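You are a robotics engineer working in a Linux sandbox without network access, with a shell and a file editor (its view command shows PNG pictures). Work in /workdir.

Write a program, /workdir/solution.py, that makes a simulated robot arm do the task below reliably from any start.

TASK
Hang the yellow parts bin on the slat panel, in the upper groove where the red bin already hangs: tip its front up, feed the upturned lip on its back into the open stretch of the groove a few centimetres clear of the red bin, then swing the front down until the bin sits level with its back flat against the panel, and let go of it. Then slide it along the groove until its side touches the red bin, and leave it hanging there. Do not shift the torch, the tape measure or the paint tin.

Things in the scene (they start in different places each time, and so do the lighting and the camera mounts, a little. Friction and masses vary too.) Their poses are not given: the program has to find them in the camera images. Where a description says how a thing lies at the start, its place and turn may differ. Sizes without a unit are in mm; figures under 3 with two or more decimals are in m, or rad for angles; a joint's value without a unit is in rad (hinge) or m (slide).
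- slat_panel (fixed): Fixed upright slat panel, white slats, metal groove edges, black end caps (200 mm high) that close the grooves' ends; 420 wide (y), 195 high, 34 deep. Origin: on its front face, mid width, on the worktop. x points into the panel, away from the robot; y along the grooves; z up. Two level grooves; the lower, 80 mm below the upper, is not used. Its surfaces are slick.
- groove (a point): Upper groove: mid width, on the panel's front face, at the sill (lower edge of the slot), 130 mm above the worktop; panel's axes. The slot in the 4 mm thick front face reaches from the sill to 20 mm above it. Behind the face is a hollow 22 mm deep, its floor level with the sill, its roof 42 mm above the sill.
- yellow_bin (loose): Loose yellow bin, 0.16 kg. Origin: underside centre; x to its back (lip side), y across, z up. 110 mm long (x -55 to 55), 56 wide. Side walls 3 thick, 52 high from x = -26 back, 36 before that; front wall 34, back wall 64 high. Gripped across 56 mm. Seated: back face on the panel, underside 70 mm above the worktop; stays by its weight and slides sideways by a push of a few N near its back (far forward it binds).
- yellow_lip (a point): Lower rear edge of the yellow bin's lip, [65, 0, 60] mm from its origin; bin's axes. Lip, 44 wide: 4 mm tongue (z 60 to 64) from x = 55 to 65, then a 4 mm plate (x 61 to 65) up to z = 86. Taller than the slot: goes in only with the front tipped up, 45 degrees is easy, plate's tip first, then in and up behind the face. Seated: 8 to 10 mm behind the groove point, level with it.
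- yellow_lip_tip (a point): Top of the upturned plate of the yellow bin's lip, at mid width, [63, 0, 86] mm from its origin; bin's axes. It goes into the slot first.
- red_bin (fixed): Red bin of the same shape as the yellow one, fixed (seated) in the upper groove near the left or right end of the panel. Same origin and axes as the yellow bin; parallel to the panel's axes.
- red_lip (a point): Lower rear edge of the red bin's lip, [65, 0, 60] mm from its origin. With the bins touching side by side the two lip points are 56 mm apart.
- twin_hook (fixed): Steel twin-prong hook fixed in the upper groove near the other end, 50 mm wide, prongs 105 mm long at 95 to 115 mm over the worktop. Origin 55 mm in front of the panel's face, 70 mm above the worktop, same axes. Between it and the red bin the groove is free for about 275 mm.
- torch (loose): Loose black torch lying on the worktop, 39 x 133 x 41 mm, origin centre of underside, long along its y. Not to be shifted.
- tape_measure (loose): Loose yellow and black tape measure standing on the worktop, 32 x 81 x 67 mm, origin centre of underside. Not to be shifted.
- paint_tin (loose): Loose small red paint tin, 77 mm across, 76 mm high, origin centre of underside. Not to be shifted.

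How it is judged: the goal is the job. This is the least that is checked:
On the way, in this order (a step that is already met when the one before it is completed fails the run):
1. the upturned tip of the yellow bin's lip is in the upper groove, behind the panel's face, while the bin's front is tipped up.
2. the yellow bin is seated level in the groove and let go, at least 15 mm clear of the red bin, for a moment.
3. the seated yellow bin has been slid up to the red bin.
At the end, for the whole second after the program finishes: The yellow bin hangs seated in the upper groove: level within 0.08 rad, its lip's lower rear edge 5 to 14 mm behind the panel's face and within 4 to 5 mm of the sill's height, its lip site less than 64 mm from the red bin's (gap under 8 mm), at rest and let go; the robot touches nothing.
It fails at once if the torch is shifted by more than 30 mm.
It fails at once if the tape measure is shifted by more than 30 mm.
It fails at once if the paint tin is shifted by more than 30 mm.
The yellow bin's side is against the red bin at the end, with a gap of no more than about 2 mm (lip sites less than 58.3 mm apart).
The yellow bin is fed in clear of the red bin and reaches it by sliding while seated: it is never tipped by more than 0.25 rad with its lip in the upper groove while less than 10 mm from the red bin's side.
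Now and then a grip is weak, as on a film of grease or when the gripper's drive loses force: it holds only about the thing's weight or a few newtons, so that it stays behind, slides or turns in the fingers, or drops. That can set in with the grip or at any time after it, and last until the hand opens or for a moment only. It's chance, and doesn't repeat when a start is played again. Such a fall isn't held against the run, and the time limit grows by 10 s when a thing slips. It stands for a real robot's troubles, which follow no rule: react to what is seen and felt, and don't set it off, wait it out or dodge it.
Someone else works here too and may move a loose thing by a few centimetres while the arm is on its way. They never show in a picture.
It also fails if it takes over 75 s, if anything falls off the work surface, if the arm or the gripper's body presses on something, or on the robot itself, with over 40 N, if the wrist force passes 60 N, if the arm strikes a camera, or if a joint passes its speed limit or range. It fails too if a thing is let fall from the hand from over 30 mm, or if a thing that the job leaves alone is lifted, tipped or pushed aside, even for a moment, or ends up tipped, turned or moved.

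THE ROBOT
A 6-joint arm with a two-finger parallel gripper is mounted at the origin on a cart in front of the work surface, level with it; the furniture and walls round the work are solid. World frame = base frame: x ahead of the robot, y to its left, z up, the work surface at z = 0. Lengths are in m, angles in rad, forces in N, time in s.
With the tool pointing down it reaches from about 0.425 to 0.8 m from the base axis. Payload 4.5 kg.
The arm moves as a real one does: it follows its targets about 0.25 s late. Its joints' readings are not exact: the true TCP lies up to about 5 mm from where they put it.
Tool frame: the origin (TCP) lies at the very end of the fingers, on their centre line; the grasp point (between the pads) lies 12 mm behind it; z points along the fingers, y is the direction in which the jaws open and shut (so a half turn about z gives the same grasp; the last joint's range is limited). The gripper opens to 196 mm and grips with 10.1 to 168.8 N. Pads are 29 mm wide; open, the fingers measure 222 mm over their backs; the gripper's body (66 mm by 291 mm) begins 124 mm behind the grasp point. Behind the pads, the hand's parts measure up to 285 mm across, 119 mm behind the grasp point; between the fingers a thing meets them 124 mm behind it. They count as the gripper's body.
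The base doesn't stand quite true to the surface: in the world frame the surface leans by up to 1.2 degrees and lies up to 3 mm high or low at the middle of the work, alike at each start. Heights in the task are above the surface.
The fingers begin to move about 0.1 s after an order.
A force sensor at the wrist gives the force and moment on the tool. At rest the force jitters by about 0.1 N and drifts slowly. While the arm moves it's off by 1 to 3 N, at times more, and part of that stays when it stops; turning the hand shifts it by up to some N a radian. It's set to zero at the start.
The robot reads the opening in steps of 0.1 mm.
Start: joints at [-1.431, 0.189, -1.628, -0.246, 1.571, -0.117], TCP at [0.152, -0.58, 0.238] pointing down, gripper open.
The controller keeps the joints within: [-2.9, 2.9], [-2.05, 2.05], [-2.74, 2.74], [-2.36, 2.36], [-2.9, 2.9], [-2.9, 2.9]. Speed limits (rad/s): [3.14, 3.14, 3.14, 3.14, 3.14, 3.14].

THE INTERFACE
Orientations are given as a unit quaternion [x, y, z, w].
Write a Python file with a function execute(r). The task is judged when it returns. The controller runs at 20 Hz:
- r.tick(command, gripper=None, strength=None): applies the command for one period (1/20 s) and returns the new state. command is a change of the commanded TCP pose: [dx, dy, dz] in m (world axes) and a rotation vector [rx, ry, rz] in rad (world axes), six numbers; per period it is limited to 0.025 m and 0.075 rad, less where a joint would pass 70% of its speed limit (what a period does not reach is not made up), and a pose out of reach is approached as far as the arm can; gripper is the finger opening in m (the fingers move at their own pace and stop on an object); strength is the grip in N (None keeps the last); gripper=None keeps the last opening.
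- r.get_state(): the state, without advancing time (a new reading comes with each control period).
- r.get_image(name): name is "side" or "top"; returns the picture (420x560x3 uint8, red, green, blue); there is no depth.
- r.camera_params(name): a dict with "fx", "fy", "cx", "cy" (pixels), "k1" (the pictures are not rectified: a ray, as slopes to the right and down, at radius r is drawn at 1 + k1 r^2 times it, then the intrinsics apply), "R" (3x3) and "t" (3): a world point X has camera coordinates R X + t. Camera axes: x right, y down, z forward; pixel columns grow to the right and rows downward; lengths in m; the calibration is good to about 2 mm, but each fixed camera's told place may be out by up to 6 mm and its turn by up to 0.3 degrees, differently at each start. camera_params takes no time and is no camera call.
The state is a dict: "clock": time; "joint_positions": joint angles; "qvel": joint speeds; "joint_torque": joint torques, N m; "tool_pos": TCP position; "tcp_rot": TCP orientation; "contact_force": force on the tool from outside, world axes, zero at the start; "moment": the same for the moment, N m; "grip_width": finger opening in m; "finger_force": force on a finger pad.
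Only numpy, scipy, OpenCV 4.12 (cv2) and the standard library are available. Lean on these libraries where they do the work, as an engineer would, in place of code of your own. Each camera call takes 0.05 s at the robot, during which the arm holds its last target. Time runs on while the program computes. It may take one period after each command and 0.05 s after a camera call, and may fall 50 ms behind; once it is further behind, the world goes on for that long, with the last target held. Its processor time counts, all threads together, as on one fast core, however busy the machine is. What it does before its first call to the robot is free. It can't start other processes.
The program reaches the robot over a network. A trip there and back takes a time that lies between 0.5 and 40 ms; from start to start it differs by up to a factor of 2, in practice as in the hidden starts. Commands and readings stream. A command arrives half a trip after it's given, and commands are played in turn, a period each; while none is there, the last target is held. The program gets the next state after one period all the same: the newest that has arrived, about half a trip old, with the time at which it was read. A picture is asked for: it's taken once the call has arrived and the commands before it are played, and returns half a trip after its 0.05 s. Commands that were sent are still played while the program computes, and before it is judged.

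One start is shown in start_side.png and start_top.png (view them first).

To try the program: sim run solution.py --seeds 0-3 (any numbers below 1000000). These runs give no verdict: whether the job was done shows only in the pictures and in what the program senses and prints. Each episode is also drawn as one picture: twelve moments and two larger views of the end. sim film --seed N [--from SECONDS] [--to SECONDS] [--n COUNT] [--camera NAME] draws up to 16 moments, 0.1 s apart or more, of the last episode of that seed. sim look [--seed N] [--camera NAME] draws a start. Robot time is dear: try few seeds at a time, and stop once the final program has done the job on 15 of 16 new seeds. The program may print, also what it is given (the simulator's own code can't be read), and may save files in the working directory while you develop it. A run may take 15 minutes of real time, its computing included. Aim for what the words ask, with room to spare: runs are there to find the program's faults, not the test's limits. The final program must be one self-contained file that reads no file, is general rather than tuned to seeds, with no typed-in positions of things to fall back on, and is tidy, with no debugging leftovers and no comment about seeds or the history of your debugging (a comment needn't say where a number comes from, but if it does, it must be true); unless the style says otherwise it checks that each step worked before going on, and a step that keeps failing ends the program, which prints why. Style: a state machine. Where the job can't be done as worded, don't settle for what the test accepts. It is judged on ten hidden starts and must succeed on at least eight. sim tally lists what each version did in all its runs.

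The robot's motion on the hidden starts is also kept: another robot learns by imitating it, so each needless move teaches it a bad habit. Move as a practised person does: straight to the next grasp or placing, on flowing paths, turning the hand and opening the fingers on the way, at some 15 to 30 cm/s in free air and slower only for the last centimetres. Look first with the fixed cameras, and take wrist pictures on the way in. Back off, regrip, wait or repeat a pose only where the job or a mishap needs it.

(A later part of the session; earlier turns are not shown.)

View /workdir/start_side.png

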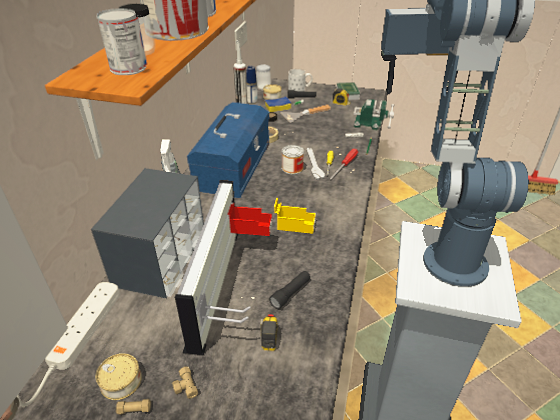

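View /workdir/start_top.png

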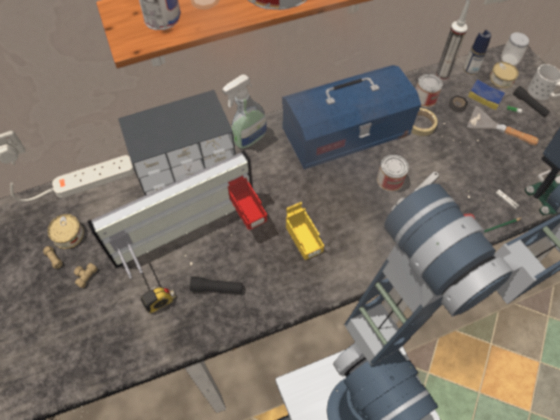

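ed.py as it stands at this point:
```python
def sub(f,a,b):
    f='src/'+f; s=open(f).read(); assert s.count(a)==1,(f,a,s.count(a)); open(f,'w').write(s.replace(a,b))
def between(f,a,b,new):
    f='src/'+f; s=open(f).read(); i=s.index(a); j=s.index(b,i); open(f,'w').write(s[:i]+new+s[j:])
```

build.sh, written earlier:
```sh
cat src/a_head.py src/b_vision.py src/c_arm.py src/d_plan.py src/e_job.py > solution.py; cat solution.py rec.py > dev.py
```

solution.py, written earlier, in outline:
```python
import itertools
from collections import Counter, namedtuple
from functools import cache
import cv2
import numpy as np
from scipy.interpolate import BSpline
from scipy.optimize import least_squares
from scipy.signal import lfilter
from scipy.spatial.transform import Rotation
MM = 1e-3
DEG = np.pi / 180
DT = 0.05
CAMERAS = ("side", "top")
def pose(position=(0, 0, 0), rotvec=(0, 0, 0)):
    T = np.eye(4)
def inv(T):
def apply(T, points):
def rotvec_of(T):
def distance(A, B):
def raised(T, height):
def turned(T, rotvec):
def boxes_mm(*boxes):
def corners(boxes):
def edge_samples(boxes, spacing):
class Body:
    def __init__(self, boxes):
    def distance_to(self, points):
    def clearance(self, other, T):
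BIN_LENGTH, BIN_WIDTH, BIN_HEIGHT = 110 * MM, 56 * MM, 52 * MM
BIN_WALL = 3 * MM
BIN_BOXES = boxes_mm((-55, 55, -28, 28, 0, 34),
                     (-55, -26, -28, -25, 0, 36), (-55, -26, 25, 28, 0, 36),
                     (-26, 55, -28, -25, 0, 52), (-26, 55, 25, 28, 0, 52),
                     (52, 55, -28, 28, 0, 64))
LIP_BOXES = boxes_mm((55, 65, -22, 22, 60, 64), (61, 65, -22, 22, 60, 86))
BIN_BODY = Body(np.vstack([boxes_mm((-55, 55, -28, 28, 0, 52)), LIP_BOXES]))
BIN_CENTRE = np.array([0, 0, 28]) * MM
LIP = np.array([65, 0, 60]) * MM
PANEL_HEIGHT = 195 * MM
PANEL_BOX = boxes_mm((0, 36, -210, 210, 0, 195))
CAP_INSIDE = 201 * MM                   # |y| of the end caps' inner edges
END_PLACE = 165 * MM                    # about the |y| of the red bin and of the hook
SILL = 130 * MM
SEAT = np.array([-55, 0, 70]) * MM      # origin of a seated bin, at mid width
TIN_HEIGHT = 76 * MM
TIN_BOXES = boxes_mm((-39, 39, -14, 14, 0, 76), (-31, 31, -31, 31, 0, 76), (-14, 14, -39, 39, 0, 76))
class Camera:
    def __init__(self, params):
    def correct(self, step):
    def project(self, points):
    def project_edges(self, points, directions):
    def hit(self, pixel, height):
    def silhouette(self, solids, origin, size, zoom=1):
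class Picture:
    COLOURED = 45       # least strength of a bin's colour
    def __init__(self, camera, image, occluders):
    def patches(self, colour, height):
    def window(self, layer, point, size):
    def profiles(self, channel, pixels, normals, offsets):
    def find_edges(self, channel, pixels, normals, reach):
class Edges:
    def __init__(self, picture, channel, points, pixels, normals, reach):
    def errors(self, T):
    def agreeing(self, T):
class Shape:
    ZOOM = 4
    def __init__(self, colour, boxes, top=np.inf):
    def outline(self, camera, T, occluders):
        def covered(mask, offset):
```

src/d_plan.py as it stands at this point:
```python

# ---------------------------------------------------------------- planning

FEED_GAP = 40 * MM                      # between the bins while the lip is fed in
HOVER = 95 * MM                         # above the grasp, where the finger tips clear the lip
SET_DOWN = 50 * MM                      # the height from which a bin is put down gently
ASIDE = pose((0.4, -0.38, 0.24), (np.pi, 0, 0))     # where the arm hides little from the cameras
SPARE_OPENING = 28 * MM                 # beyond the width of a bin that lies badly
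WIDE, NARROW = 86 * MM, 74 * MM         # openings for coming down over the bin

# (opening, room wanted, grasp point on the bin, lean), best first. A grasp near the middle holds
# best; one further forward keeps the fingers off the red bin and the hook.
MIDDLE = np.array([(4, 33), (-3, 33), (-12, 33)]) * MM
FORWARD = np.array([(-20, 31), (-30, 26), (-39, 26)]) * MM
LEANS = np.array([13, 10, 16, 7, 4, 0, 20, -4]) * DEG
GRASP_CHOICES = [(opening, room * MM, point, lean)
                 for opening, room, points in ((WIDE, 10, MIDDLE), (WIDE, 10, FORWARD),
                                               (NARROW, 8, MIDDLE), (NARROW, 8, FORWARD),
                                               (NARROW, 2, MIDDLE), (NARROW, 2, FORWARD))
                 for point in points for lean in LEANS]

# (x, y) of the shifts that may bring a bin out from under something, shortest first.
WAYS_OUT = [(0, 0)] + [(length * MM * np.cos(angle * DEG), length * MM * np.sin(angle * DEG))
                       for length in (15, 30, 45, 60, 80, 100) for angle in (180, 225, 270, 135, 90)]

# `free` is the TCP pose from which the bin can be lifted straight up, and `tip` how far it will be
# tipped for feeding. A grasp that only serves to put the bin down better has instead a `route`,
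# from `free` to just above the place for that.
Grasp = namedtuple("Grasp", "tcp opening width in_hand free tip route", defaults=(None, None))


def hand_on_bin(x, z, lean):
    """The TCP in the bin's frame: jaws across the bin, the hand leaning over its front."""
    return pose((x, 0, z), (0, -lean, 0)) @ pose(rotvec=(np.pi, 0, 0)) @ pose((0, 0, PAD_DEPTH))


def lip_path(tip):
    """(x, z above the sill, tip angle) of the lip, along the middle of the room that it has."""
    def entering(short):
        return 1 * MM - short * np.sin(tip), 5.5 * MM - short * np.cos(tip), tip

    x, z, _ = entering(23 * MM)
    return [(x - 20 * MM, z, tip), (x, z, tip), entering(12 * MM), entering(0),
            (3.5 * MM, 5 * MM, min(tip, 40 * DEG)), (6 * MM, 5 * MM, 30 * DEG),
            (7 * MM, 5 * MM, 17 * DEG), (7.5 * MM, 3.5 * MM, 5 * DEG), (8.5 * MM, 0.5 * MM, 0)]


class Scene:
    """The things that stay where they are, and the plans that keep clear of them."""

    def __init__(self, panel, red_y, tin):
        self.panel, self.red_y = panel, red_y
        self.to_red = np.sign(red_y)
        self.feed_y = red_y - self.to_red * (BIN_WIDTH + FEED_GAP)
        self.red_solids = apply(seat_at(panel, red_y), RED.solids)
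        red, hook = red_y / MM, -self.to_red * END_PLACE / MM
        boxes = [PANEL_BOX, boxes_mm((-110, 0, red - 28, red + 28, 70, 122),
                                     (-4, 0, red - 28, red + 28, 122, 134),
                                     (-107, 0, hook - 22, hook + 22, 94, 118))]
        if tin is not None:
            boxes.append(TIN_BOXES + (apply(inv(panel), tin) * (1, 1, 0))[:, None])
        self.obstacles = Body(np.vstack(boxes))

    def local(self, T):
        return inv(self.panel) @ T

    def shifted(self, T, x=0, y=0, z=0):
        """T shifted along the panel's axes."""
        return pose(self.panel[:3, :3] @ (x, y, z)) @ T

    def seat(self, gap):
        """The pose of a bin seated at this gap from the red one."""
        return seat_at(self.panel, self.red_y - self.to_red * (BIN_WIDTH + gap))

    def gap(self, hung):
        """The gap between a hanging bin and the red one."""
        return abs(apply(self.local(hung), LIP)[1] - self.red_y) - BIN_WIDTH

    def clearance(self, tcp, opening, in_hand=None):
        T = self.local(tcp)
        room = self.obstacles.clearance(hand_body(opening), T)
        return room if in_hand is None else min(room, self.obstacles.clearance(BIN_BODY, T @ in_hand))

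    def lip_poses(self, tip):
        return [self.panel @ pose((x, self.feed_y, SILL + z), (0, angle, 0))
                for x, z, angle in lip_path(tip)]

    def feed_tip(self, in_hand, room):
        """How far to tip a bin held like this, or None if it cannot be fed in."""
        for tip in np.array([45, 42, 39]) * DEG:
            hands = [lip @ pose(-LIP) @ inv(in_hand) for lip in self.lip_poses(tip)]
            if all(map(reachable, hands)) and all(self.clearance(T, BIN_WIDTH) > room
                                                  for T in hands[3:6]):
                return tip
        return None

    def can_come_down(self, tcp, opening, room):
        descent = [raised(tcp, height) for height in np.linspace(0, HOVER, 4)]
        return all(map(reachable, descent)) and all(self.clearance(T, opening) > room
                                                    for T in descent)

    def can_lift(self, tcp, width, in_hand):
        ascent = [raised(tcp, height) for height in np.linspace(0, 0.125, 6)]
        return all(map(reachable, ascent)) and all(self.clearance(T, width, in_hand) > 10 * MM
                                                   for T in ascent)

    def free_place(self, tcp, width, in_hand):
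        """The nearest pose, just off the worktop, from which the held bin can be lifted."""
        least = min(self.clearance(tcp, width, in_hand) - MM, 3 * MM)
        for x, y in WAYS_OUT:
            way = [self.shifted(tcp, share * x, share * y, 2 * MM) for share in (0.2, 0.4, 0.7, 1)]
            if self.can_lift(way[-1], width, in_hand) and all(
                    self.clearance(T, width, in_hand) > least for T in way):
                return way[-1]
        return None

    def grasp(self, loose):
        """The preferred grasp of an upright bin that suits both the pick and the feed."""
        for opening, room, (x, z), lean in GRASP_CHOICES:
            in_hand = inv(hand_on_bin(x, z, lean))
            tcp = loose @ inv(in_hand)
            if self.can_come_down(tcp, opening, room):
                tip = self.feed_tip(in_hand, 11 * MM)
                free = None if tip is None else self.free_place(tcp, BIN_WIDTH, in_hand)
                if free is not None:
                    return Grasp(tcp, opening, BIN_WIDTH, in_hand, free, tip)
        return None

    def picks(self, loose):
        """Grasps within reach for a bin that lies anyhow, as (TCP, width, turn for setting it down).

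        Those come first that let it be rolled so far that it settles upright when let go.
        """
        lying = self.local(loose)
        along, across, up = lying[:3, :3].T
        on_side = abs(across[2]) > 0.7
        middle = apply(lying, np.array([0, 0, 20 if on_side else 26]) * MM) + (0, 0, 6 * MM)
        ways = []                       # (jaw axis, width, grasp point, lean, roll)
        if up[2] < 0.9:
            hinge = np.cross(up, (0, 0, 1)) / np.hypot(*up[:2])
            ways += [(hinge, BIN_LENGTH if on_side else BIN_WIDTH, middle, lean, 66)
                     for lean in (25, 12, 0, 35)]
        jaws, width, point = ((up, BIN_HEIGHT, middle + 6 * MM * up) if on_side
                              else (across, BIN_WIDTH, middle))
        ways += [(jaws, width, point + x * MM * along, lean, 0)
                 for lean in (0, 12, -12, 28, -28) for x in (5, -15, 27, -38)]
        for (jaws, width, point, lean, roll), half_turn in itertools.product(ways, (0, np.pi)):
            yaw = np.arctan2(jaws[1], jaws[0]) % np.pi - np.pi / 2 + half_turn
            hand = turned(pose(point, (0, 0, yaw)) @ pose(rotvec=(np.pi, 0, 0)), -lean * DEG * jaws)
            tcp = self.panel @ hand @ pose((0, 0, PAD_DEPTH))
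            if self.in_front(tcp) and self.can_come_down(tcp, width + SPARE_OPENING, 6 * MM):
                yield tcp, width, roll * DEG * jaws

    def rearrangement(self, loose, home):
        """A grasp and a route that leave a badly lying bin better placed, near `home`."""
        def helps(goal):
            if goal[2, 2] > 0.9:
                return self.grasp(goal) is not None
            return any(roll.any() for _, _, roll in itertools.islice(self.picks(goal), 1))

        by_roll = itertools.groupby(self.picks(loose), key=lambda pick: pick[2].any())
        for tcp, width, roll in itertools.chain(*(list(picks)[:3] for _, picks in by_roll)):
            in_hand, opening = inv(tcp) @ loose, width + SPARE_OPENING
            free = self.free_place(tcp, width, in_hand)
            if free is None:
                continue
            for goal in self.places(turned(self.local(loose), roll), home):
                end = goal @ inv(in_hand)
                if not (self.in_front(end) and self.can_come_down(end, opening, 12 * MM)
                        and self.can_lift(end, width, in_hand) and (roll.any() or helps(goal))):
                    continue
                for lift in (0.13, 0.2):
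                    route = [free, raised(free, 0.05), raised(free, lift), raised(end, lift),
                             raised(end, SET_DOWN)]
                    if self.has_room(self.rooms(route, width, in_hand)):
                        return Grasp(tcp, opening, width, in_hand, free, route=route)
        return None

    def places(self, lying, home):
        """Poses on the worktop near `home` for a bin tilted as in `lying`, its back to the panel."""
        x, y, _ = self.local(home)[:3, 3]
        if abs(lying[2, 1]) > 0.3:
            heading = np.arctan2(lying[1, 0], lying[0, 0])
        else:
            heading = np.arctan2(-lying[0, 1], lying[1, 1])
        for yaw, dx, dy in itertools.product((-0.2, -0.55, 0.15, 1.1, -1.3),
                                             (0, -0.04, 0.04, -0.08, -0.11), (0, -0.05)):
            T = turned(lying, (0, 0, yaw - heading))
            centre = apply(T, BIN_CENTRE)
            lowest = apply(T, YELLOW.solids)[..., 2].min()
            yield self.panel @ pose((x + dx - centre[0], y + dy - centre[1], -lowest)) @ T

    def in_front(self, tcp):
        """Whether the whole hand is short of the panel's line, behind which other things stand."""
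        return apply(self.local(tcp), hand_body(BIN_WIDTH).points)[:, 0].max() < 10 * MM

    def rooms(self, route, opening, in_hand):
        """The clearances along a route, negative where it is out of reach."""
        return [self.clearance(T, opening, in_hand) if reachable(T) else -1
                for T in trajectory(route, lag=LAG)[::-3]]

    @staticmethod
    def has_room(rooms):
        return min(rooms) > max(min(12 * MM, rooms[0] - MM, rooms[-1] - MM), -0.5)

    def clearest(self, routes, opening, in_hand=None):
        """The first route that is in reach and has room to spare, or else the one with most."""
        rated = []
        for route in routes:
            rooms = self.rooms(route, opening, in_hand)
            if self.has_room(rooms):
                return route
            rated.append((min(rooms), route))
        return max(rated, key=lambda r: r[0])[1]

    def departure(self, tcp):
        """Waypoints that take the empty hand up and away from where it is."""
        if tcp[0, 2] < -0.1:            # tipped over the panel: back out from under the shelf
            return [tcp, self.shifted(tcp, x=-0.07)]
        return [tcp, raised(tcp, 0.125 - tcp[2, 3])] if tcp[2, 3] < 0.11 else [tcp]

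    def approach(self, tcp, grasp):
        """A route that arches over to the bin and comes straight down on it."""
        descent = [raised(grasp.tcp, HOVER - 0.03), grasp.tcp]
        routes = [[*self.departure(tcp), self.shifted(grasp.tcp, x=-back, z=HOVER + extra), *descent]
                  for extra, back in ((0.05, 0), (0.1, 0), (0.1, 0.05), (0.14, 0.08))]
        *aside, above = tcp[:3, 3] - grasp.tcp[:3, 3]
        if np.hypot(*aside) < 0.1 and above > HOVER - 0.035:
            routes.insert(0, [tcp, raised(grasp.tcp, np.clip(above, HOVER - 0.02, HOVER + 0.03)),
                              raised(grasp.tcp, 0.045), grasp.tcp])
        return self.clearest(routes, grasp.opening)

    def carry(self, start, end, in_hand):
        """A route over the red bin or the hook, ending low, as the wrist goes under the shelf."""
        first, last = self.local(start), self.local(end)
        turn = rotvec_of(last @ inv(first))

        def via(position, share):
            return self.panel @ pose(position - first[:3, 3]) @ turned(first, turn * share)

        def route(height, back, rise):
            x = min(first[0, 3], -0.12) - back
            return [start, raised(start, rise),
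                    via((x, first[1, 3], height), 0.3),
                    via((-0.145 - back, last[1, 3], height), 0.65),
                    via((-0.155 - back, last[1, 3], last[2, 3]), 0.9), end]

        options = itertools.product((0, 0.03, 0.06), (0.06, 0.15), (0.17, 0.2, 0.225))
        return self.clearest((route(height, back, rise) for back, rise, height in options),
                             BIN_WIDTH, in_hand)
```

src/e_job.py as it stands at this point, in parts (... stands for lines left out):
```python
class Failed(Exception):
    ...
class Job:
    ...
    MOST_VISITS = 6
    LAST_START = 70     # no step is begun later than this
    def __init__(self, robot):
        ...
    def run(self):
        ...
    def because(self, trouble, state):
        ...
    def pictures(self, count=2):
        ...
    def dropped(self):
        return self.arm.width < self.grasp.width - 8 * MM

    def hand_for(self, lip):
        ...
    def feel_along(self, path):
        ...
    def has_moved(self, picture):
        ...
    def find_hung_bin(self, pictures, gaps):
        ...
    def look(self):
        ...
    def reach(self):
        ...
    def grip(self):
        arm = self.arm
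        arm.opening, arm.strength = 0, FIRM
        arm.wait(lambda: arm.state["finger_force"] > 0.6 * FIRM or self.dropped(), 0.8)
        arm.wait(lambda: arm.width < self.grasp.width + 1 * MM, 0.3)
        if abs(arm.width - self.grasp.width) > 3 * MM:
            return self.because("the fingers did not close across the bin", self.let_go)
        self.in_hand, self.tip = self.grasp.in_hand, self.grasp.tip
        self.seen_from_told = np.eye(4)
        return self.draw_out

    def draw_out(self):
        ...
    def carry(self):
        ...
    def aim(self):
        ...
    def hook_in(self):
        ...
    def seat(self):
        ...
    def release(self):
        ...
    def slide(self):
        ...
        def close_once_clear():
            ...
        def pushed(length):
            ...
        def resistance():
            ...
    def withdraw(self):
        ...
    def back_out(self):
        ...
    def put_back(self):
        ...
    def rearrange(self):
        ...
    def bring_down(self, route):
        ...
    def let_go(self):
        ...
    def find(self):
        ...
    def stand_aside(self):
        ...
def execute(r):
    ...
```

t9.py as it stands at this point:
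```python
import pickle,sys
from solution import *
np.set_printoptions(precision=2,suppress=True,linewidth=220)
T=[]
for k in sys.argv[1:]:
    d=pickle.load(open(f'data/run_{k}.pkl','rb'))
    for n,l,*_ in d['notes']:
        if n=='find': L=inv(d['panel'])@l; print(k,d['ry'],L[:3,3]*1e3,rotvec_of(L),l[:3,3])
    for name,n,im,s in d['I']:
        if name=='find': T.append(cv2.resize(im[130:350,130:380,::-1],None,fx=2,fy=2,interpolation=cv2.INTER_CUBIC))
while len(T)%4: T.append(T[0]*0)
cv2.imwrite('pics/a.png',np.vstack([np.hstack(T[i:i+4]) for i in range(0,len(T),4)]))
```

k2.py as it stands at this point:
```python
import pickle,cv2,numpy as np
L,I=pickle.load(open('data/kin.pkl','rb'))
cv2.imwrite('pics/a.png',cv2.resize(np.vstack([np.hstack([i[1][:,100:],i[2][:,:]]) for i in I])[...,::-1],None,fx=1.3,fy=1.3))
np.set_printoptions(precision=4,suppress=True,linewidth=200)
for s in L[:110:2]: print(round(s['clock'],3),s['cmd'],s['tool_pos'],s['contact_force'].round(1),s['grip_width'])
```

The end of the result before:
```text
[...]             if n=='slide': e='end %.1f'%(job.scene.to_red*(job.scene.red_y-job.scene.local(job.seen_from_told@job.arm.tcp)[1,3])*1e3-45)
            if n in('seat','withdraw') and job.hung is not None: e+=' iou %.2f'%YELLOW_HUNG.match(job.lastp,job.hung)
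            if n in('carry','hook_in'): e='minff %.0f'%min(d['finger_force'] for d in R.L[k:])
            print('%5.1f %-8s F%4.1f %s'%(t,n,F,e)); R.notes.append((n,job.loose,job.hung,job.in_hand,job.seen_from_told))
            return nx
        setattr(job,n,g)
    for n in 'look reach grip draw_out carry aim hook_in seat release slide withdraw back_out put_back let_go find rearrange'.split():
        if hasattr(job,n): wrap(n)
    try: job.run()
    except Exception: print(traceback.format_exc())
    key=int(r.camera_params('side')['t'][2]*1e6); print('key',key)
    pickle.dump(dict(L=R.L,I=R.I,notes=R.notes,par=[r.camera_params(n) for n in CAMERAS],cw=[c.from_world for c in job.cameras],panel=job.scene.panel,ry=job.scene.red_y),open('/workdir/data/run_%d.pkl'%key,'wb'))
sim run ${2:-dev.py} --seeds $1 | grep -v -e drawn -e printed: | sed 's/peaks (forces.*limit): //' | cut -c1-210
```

```bash
cd /workdir; cat tp.py; echo ------; cat tp2.py; sim look --seed 30; cat > t30.py <<'E'
import pickle; from solution import *
np.set_printoptions(precision=3,suppress=True)
d=pickle.load(open('data/run_1275161.pkl','rb'))
print(d['notes'][0][0]); loose=d['notes'][0][1]; P=d['panel']
print(P[:3,3],rotvec_of(P),d['ry']); l=inv(P)@loose; print(l[:3,3],rotvec_of(l), loose[:3,3])
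cams=[Camera(p) for p in d['par']]
for c,w in zip(cams,d['cw']): c.from_world=w
tin=find_tin(Picture(cams[1],d['I'][1][2],NOTHING),P,loose[:3,3]); print(tin)
s=Scene(P,d['ry'],tin)
for x,z in [(4,33),(-12,33),(-39,26)]:
  for lean in (20,13,7,0,-4,-10,-20):
    ih=inv(hand_on_bin(x*MM,z*MM,lean*DEG)); tcp=loose@inv(ih)
    des=[raised(tcp,h) for h in np.linspace(0,HOVER,4)]
    print(x,lean,[reachable(T) for T in des],[round(s.clearance(T,NARROW)*1e3) for T in des],s.feed_tip(ih,.011),s.free_place(tcp,BIN_WIDTH,ih) is not None, joint_angles(tcp))
E
python3 t30.py
```

```text
import pickle,time
from solution import *
np.set_printoptions(precision=3,suppress=True,linewidth=200)
rng=np.random.default_rng(0)
d=pickle.load(open(f'data/s0.pkl','rb'));s=d['state'];st=pose(s['tool_pos'],Rotation.from_quat(s['tcp_rot']).as_rotvec())
C=Counter();n=0;qs=[];ts=[]
while n<400:
    panel=pose((rng.uniform(.575,.665),rng.uniform(.03,.23),-.003),(-.012,-.009,0))@pose(rotvec=(0,0,rng.uniform(-.19,.19)))
    S=Scene(panel,rng.choice([-1,1])*.165,np.array([rng.uniform(.52,.61),rng.uniform(-.38,-.28),.076]))
    T=pose((rng.uniform(.38,.57),rng.uniform(-.26,0),0),(0,0,rng.uniform(-.7,.7)))
    L=S.local(T); L=pose((*L[:2,3],0),(0,0,rotvec_of(L)[2])); T=panel@L
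    P2=Body(PANEL_BOX)
    if np.hypot(*T[:2,3])<.425 or S.obstacles.clearance(BIN_BODY,L)<.0075 or P2.clearance(BIN_BODY,L)<.03: continue
    n+=1;t=time.process_time()
    g=S.grasp(T)
    if g is None:
        g=S.rearrangement(T,T); C['nograsp' if g is None else 'rearr']+=1; print('nograsp' if g is None else 'rearr',T[:2,3],rotvec_of(L)[2].round(2),L[:2,3],S.red_y,panel[:2,3],round(time.process_time()-t,1)); continue
    ra=S.approach(st,g); t1=time.process_time(); rc=S.carry(g.free,S.lip_poses(g.tip)[0]@pose(-LIP)@inv(g.in_hand),g.in_hand)
    t2=time.process_time(); ts.append((t1-t,t2-t1)); a=trajectory(ra,landing=.035,lag=LAG); c=trajectory(rc,lag=LAG)
    ra=min(S.clearance(x,g.opening) for x in a[-50::2]); rc=min(S.clearance(x,BIN_WIDTH,g.in_hand) for x in c)
    ok=[all(map(reachable,p)) for p in (a,c)]
    qs.append([abs(np.diff([joint_angles(x) for x in p],axis=0)).max()/DT for p in (a,c)] if all(ok) else [0,0])
    C['out%d'%round(distance(g.free,g.tcp)*1e3)]+=1; C['x%d'%round(apply(inv(g.in_hand),np.array([0,0,-.012]))[0]*1e3)]+=1;C[g.opening]+=1
    if not all(ok) or ra<.005 or rc<.007: print(ok,round(ra,3),round(rc,3),T[:2,3],L[:2,3],S.red_y,panel[:2,3])
print(C,np.max(qs,0),np.percentile(ts,[50,90,100],axis=0))
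------
import pickle,time
from solution import *
np.set_printoptions(precision=3,suppress=True,linewidth=200)
rng=np.random.default_rng(0)
d=pickle.load(open(f'data/s0.pkl','rb'));s=d['state'];st=pose(s['tool_pos'],Rotation.from_quat(s['tcp_rot']).as_rotvec())
SH=[];Q=[];C=Counter();n=0;qs=[];ts=[]
while n<400:
    panel=pose((rng.uniform(.575,.665),rng.uniform(.03,.23),-.003),(-.012,-.009,0))@pose(rotvec=(0,0,rng.uniform(-.19,.19)))
    S=Scene(panel,rng.choice([-1,1])*.165,np.array([rng.uniform(.52,.61),rng.uniform(-.38,-.28),.076]))
    T=pose((rng.uniform(.38,.57),rng.uniform(-.26,0),0),(0,0,rng.uniform(-.7,.7)))
    L=S.local(T); L=pose((*L[:2,3],0),(0,0,rotvec_of(L)[2])); T=panel@L
    P2=Body(PANEL_BOX)
    if np.hypot(*T[:2,3])<.425 or S.obstacles.clearance(BIN_BODY,L)<.0075 or P2.clearance(BIN_BODY,L)<.03: continue
    n+=1;t=time.process_time()
    g=S.grasp(T)
    if g is None:
        g=S.rearrangement(T,T); C['nograsp' if g is None else 'rearr']+=1; print('nograsp' if g is None else 'rearr',T[:2,3],rotvec_of(L)[2].round(2),L[:2,3],S.red_y,panel[:2,3],round(time.process_time()-t,1)); continue
    ra=S.approach(st,g); t1=time.process_time(); rc=S.carry(g.free,S.lip_poses(g.tip)[0]@pose(-LIP)@inv(g.in_hand),g.in_hand)
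    t2=time.process_time(); ts.append((t1-t,t2-t1)); a=trajectory(ra,landing=.035,lag=LAG); c=trajectory(rc,lag=LAG)
    ra=min(S.clearance(x,g.opening) for x in a[-50::2]); rc=min(S.clearance(x,BIN_WIDTH,g.in_hand) for x in c)
    ok=[all(map(reachable,p)) for p in (a,c)]
    qs.append([abs(np.diff([joint_angles(x) for x in p],axis=0)).max()/DT for p in (a,c)] if all(ok) else [0,0])
    C['out%d'%round(distance(g.free,g.tcp)*1e3)]+=1; C['x%d'%round(apply(inv(g.in_hand),np.array([0,0,-.012]))[0]*1e3)]+=1;C[g.opening]+=1
    top=np.array([x[:3,3]-.372*x[:3,2]+.03*np.sqrt(abs(1-x[:3,2]**2)) for x in c]); SH.append(np.hypot(np.maximum(.713-top[:,0],0),np.maximum(.515-top[:,2],0)).min()); Q.append(max((abs(joint_angles(x))-JOINT_LIMITS).max() for x in a+c))
print(C,np.max(qs,0),np.percentile(ts,[50,90,100],axis=0))
print(np.sort(SH)[:10],np.max(Q))
picture: /workdir/pics/look_3.png
look
[ 0.532  0.063 -0.003] [-0.015 -0.012  0.033] 0.16654284649186615
[-0.103 -0.098  0.   ] [ 0.    -0.     0.406] [ 0.432 -0.039 -0.002]
[ 0.491 -0.254  0.076]
4 20 [np.False_, np.False_, np.False_, np.False_] [-5, -6, -8, -5] 0.7853981633974483 False [-0.427  0.714 -2.837 -2.228  1.826 -0.837]
4 13 [np.False_, np.False_, np.True_, np.True_] [-5, -5, -8, -5] 0.7853981633974483 False [-0.352  0.466 -2.743 -1.816  1.722 -0.78 ]
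4 7 [np.True_, np.True_, np.True_, np.True_] [-6, -8, -7, -4] 0.7853981633974483 True [-0.295  0.34  -2.65  -1.526  1.642 -0.731]
4 0 [np.True_, np.True_, np.True_, np.True_] [-6, -6, -7, -2] None True [-0.236  0.265 -2.533 -1.242  1.559 -0.675]
4 -4 [np.True_, np.True_, np.True_, np.True_] [-4, -5, -6, -2] None True [-0.206  0.248 -2.462 -1.098  1.517 -0.644]
4 -10 [np.True_, np.True_, np.True_, np.True_] [-9, -8, -6, -2] None True [-0.166  0.248 -2.351 -0.898  1.46  -0.596]
4 -20 [np.True_, np.True_, np.True_, np.True_] [-31, -23, -6, -2] None True [-0.11   0.297 -2.156 -0.594  1.379 -0.518]
-12 20 [np.False_, np.False_, np.False_, np.False_] [-4, -7, -6, -5] 0.7853981633974483 False [-0.465  0.752 -2.885 -2.305  1.835 -0.875]
-12 13 [np.False_, np.False_, np.False_, np.True_] [-7, -6, -6, -4] 0.7853981633974483 False [-0.384  0.468 -2.787 -1.856  1.728 -0.812]
-12 7 [np.False_, np.True_, np.True_, np.True_] [-5, -6, -6, -3] 0.7853981633974483 False [-0.323  0.327 -2.693 -1.554  1.645 -0.759]
-12 0 [np.True_, np.True_, np.True_, np.True_] [-5, -5, -6, -2] 0.7853981633974483 True [-0.261  0.244 -2.575 -1.264  1.56  -0.699]
-12 -4 [np.True_, np.True_, np.True_, np.True_] [-5, -5, -6, -3] 0.7853981633974483 True [-0.229  0.224 -2.505 -1.119  1.516 -0.666]
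-12 -10 [np.True_, np.True_, np.True_, np.True_] [-7, -6, -6, -4] None True [-0.186  0.221 -2.396 -0.919  1.457 -0.616]
-12 -20 [np.True_, np.True_, np.True_, np.True_] [-20, -13, -6, -5] None True [-0.127  0.268 -2.204 -0.617  1.374 -0.534]
-39 20 [np.False_, np.False_, np.False_, np.False_] [20, 10, 0, -3] None False [-0.534  0.944 -2.97  -2.563  1.851 -0.945]
-39 13 [np.False_, np.False_, np.False_, np.False_] [13, 6, -1, -4] 0.7853981633974483 False [-0.444  0.547 -2.866 -2.004  1.737 -0.871]
-39 7 [np.False_, np.False_, np.True_, np.True_] [7, 3, 0, -3] 0.7853981633974483 False [-0.375  0.358 -2.771 -1.659  1.65  -0.811]
-39 0 [np.True_, np.True_, np.True_, np.True_] [-1, -1, -2, -2] 0.7853981633974483 True [-0.305  0.246 -2.654 -1.345  1.56  -0.744]
-39 -4 [np.True_, np.True_, np.True_, np.True_] [-6, -5, -3, -1] 0.7853981633974483 True [-0.27   0.216 -2.585 -1.193  1.514 -0.707]
-39 -10 [np.True_, np.True_, np.True_, np.True_] [-5, -8, -5, -1] 0.7853981633974483 True [-0.222  0.204 -2.478 -0.987  1.452 -0.652]
-39 -20 [np.True_, np.True_, np.True_, np.True_] [-5, -6, -8, 1] 0.7330382858376184 True [-0.157  0.24  -2.292 -0.682  1.366 -0.563]
```

View /workdir/pics/look_3.png

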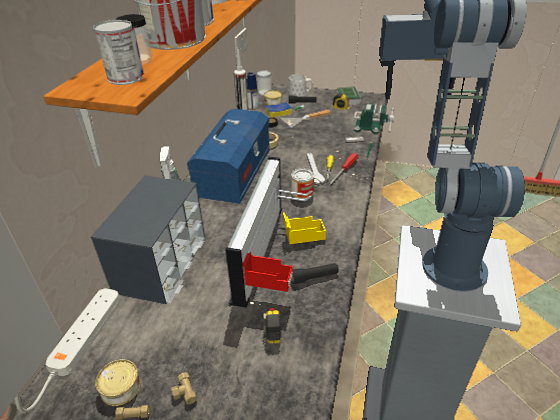

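```bash
cd /workdir; cat > st.py <<'E'
import pickle,glob; from solution import *
np.set_printoptions(precision=3,suppress=True,linewidth=200)
rows={}
for f in glob.glob('data/run_*.pkl'):
    d=pickle.load(open(f,'rb'))
    try:
        loose=d['notes'][0][1]; P=d['panel']; l=inv(P)@loose
        rows[f]=np.r_[P[:2,3],rotvec_of(P)[2],d['ry'],loose[:2,3],rotvec_of(loose)[2],l[:2,3],rotvec_of(l)[2]]
    except Exception as e: pass
a=np.array(list(rows.values())); print(len(a)); print(a[np.argsort(a[:,0])])
E
python3 st.py
```

```text
34
[[ 0.532  0.063  0.033  0.167  0.432 -0.039  0.439 -0.103 -0.098  0.406]
 [ 0.579  0.128 -0.115 -0.162  0.387 -0.247 -0.09  -0.148 -0.395  0.024]
 [ 0.581  0.213 -0.044  0.166  0.46  -0.015 -0.142 -0.11  -0.233 -0.099]
 [ 0.583  0.215 -0.076  0.164  0.479 -0.115 -0.279 -0.079 -0.337 -0.203]
 [ 0.587  0.126 -0.037 -0.169  0.42  -0.157 -0.472 -0.156 -0.289 -0.435]
 [ 0.587  0.041  0.009  0.158  0.485 -0.166  0.448 -0.104 -0.206  0.439]
 [ 0.592  0.195  0.05   0.165  0.476 -0.11   0.159 -0.132 -0.298  0.109]
 [ 0.595  0.135 -0.064 -0.161  0.451 -0.137  0.115 -0.127 -0.28   0.179]
 [ 0.602  0.192  0.101  0.162  0.423 -0.124 -0.073 -0.21  -0.297 -0.175]
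 [ 0.605  0.117  0.079  0.165  0.491 -0.078  0.003 -0.13  -0.185 -0.076]
 [ 0.606  0.148 -0.063  0.168  0.496 -0.162 -0.266 -0.09  -0.316 -0.203]
 [ 0.608  0.074 -0.162  0.161  0.437 -0.217 -0.163 -0.122 -0.314 -0.001]
 [ 0.61   0.219 -0.049 -0.167  0.511 -0.126 -0.074 -0.081 -0.35  -0.025]
 [ 0.611  0.158  0.052  0.167  0.512 -0.207 -0.299 -0.118 -0.36  -0.351]
 [ 0.618  0.247  0.075 -0.169  0.477 -0.057  0.022 -0.163 -0.293 -0.053]
 [ 0.618  0.139 -0.089 -0.165  0.509 -0.162  0.543 -0.081 -0.31   0.633]
 [ 0.621  0.165 -0.166  0.17   0.511 -0.124  0.29  -0.061 -0.303  0.456]
 [ 0.624  0.122  0.028 -0.169  0.523 -0.17  -0.303 -0.109 -0.29  -0.33 ]
 [ 0.627  0.219  0.161 -0.17   0.499 -0.106 -0.041 -0.178 -0.3   -0.203]
 [ 0.627  0.198 -0.14  -0.163  0.495 -0.091  0.206 -0.091 -0.304  0.346]
 [ 0.628  0.223 -0.144 -0.161  0.519 -0.07   0.598 -0.066 -0.306  0.742]
 [ 0.631  0.183  0.135  0.164  0.429 -0.082 -0.339 -0.236 -0.235 -0.475]
 [ 0.632  0.157  0.159  0.158  0.52  -0.248 -0.574 -0.174 -0.382 -0.734]
 [ 0.634  0.154  0.004 -0.163  0.545 -0.15  -0.214 -0.089 -0.304 -0.218]
 [ 0.643  0.141 -0.176 -0.159  0.506 -0.11   0.169 -0.092 -0.271  0.345]
 [ 0.644  0.214 -0.053 -0.162  0.544 -0.178  0.275 -0.079 -0.398  0.328]
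 [ 0.645  0.193 -0.098 -0.166  0.545 -0.227  0.117 -0.058 -0.428  0.216]
 [ 0.647  0.13  -0.049  0.162  0.489 -0.17   0.032 -0.143 -0.308  0.081]
 [ 0.648  0.169 -0.145  0.171  0.512 -0.105 -0.138 -0.095 -0.29   0.007]
 [ 0.652  0.188 -0.089 -0.16   0.476 -0.094 -0.227 -0.151 -0.296 -0.139]
 [ 0.653  0.158 -0.152 -0.164  0.464 -0.154  0.299 -0.139 -0.337  0.451]
 [ 0.654  0.14  -0.129 -0.16   0.386 -0.183 -0.643 -0.225 -0.355 -0.513]
 [ 0.655  0.122 -0.01  -0.168  0.483 -0.136 -0.245 -0.17  -0.259 -0.235]
 [ 0.656  0.147  0.103  0.168  0.549 -0.152 -0.49  -0.137 -0.286 -0.593]]
```

```bash
cd /workdir; python3 - <<'E'
from ed import *
f='src/d_plan.py'
sub(f,'''                 for lean in (0, 12, -12, 28, -28) for x in (5, -15, 27, -38)]
''','''                 for lean in (0, 12, -12, 28, -28) for x in (5, -15, 27, -38)]
        if up[2] > 0.9:                 # hemmed in on one side: pinch the other side's wall
            wall = (BIN_WIDTH - BIN_WALL) / 2 * across
            ways += [(across, BIN_WALL, middle + x * MM * along + side * wall, lean, 0)
                     for lean in (0, 12, -10) for x in (0, -18, 20) for side in (1, -1)]
''')
sub(f,'''                for lift in (0.13, 0.2):
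                    route = [free, raised(free, 0.05), raised(free, lift), raised(end, lift),
''','''                for lift in (0.13, 0.2) if roll.any() else (0.06, 0.13, 0.2):
                    route = [free, raised(free, 0.05), raised(free, lift), raised(end, lift),
''')
f='src/e_job.py'
sub(f,"return self.arm.width < self.grasp.width - 8 * MM","return self.arm.width < max(self.grasp.width - 8 * MM, self.grasp.width / 3)")
sub(f,"if abs(arm.width - self.grasp.width) > 3 * MM:","if self.dropped() or abs(arm.width - self.grasp.width) > 3 * MM:")
E
sh build.sh
sed -i 's/rng.uniform(.575,.665),rng.uniform(.03,.23)/rng.uniform(.525,.665),rng.uniform(.03,.25)/; s/rng.uniform(.52,.61),rng.uniform(-.38,-.28)/rng.uniform(.49,.61),rng.uniform(-.38,-.26)/' tp.py
cat >> t30.py <<'E'
import time;t=time.process_time()
g=s.rearrangement(loose,loose); print(time.process_time()-t, g and (g.width,inv(g.in_hand)[:3,3],s.local(g.free)[:3,3],s.local(g.route[-1]@g.in_hand)[:3,3],rotvec_of(s.local(g.route[-1]@g.in_hand)),[T[2,3] for T in g.route]))
E
export OMP_NUM_THREADS=1; python3 t30.py | tail -1; python3 tp.py
```

```text
0.020689443999999835 None
nograsp [ 0.557 -0.243] 0.66 [ 0.106 -0.419] 0.165 [0.529 0.188] 0.2
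[True, True] 0.003 0.012 [ 0.516 -0.217] [-0.072 -0.445] -0.165 [0.63  0.219]
[True, False] 0.126 0.018 [ 0.394 -0.161] [-0.287 -0.367] -0.165 [0.664 0.219]
nograsp [ 0.45  -0.102] -0.63 [-0.063 -0.308] 0.165 [0.526 0.202] 0.1
nograsp [ 0.546 -0.136] -0.56 [-0.017 -0.345] 0.165 [0.594 0.206] 0.1
[True, False] 0.03 0.018 [ 0.56  -0.091] [-0.151 -0.296] -0.165 [0.659 0.226]
nograsp [ 0.553 -0.104] -0.58 [-0.087 -0.236] 0.165 [0.636 0.134] 0.1
nograsp [ 0.47  -0.028] -0.37 [-0.074 -0.246] -0.165 [0.549 0.216] 0.1
nograsp [ 0.535 -0.084] -0.63 [ 0.006 -0.298] 0.165 [0.549 0.213] 0.1
nograsp [ 0.472 -0.143] -0.23 [-0.093 -0.246] -0.165 [0.529 0.113] 0.2
nograsp [ 0.495 -0.177] -0.46 [-0.006 -0.333] -0.165 [0.538 0.153] 0.2
[True, True] 0.002 0.017 [ 0.457 -0.21 ] [-0.146 -0.3  ] -0.165 [0.553 0.109]
nograsp [ 0.51  -0.183] -0.65 [-0.112 -0.24 ] 0.165 [0.592 0.069] 0.2
nograsp [ 0.475 -0.065] -0.55 [-0.108 -0.207] 0.165 [0.573 0.147] 0.1
nograsp [ 0.446 -0.065] 0.34 [-0.1   -0.124] 0.165 [0.536 0.067] 0.1
[True, True] 0.002 0.017 [ 0.514 -0.191] [ 0.038 -0.299] 0.165 [0.53 0.11]
nograsp [ 0.519 -0.166] -0.26 [ 0.035 -0.307] -0.165 [0.528 0.143] 0.1
nograsp [ 0.552 -0.095] -0.72 [-0.009 -0.287] 0.165 [0.528 0.192] 0.1
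[True, False] 0.002 0.014 [ 0.563 -0.183] [-0.066 -0.329] 0.165 [0.641 0.144]
nograsp [ 0.518 -0.239] -0.43 [-0.013 -0.306] -0.165 [0.578 0.062] 0.1
Counter({0.08600000000000001: 367, 'out2': 342, 'x4': 336, 'out15': 21, 0.074: 19, 'nograsp': 14, 'x-39': 14, 'out30': 12, 'x-30': 11, 'x-12': 9, 'x-20': 8, 'x-3': 8, 'out45': 6, 'out60': 4, 'out100': 1}) [1.173 1.98 ] [[0.038 0.038]
 [0.06  0.065]
 [0.225 0.536]]
Traceback (most recent call last):
  File "<stdin>", line 3, in <module>
  File "/workdir/ed.py", line 2, in sub
    f='src/'+f; s=open(f).read(); assert s.count(a)==1,(f,a,s.count(a)); open(f,'w').write(s.replace(a,b))
                  ~~~~^^^
FileNotFoundError: [Errno 2] No such file or directory: 'src/src/d_plan.py'
```

```bash
cd /workdir; python3 - <<'E'
from ed import *
f='d_plan.py'
sub(f,'''                 for lean in (0, 12, -12, 28, -28) for x in (5, -15, 27, -38)]
''','''                 for lean in (0, 12, -12, 28, -28) for x in (5, -15, 27, -38)]
        if up[2] > 0.9:                 # hemmed in on one side: pinch the other side's wall
            wall = (BIN_WIDTH - BIN_WALL) / 2 * across
            ways += [(across, BIN_WALL, middle + x * MM * along + side * wall, lean, 0)
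                     for lean in (0, 12, -10) for x in (0, -18, 20) for side in (1, -1)]
''')
sub(f,'''                for lift in (0.13, 0.2):
                    route = [free, raised(free, 0.05), raised(free, lift), raised(end, lift),
''','''                for lift in (0.13, 0.2) if roll.any() else (0.06, 0.13, 0.2):
                    route = [free, raised(free, 0.05), raised(free, lift), raised(end, lift),
''')
f='e_job.py'
sub(f,"return self.arm.width < self.grasp.width - 8 * MM","return self.arm.width < max(self.grasp.width - 8 * MM, self.grasp.width / 3)")
sub(f,"if abs(arm.width - self.grasp.width) > 3 * MM:","if self.dropped() or abs(arm.width - self.grasp.width) > 3 * MM:")
E
sh build.sh
export OMP_NUM_THREADS=1; python3 t30.py | tail -1; python3 tp.py
python3 - <<'E'
import pickle; from solution import *
ims=[]
for k in (1275161,1278257):
    d=pickle.load(open(f'data/run_{k}.pkl','rb'))
    c=Camera(d['par'][1]); im=cv2.resize(d['I'][1][2][...,::-1],None,fx=1.6,fy=1.6)
    for x in (.6,.7):
      for z,col in((0,(0,255,0)),(.15,(255,0,255))):
        p=c.project(np.array([[x,y,z] for y in np.linspace(-.5,.5,11)]))*1.6
        for q in p: cv2.circle(im,tuple(q.astype(int)),2,col,-1)
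    ims.append(im)
cv2.imwrite('pics/a.png',np.hstack(ims))
E
```

View /workdir/pics/a.png

```text
0.116022705 (0.003, array([-0.   ,  0.026,  0.02 ]), array([-0.129, -0.074,  0.022]), array([-0.103, -0.099,  0.05 ]), array([ 0.  , -0.  ,  0.15]), [np.float64(0.018961845711723893), np.float64(0.0689618457117239), np.float64(0.07896184571172389), np.float64(0.0771832929740524), np.float64(0.0671832929740524)])
nograsp [ 0.557 -0.243] 0.66 [ 0.106 -0.419] 0.165 [0.529 0.188] 0.2
[True, True] 0.003 0.012 [ 0.516 -0.217] [-0.072 -0.445] -0.165 [0.63  0.219]
[True, False] 0.126 0.018 [ 0.394 -0.161] [-0.287 -0.367] -0.165 [0.664 0.219]
nograsp [ 0.45  -0.102] -0.63 [-0.063 -0.308] 0.165 [0.526 0.202] 0.1
nograsp [ 0.546 -0.136] -0.56 [-0.017 -0.345] 0.165 [0.594 0.206] 0.1
[True, False] 0.03 0.018 [ 0.56  -0.091] [-0.151 -0.296] -0.165 [0.659 0.226]
rearr [ 0.553 -0.104] -0.58 [-0.087 -0.236] 0.165 [0.636 0.134] 0.3
rearr [ 0.47  -0.028] -0.37 [-0.074 -0.246] -0.165 [0.549 0.216] 0.2
nograsp [ 0.535 -0.084] -0.63 [ 0.006 -0.298] 0.165 [0.549 0.213] 0.1
rearr [ 0.472 -0.143] -0.23 [-0.093 -0.246] -0.165 [0.529 0.113] 0.4
nograsp [ 0.495 -0.177] -0.46 [-0.006 -0.333] -0.165 [0.538 0.153] 0.2
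[True, True] 0.002 0.017 [ 0.457 -0.21 ] [-0.146 -0.3  ] -0.165 [0.553 0.109]
rearr [ 0.51  -0.183] -0.65 [-0.112 -0.24 ] 0.165 [0.592 0.069] 0.3
rearr [ 0.475 -0.065] -0.55 [-0.108 -0.207] 0.165 [0.573 0.147] 0.3
nograsp [ 0.446 -0.065] 0.34 [-0.1   -0.124] 0.165 [0.536 0.067] 0.5
[True, True] 0.002 0.017 [ 0.514 -0.191] [ 0.038 -0.299] 0.165 [0.53 0.11]
nograsp [ 0.519 -0.166] -0.26 [ 0.035 -0.307] -0.165 [0.528 0.143] 0.1
nograsp [ 0.552 -0.095] -0.72 [-0.009 -0.287] 0.165 [0.528 0.192] 0.1
[True, False] 0.002 0.014 [ 0.563 -0.183] [-0.066 -0.329] 0.165 [0.641 0.144]
nograsp [ 0.518 -0.239] -0.43 [-0.013 -0.306] -0.165 [0.578 0.062] 0.2
Counter({0.08600000000000001: 367, 'out2': 342, 'x4': 336, 'out15': 21, 0.074: 19, 'x-39': 14, 'out30': 12, 'x-30': 11, 'nograsp': 9, 'x-12': 9, 'x-20': 8, 'x-3': 8, 'out45': 6, 'rearr': 5, 'out60': 4, 'out100': 1}) [1.173 1.98 ] [[0.04  0.039]
 [0.063 0.065]
 [0.242 0.548]]
```

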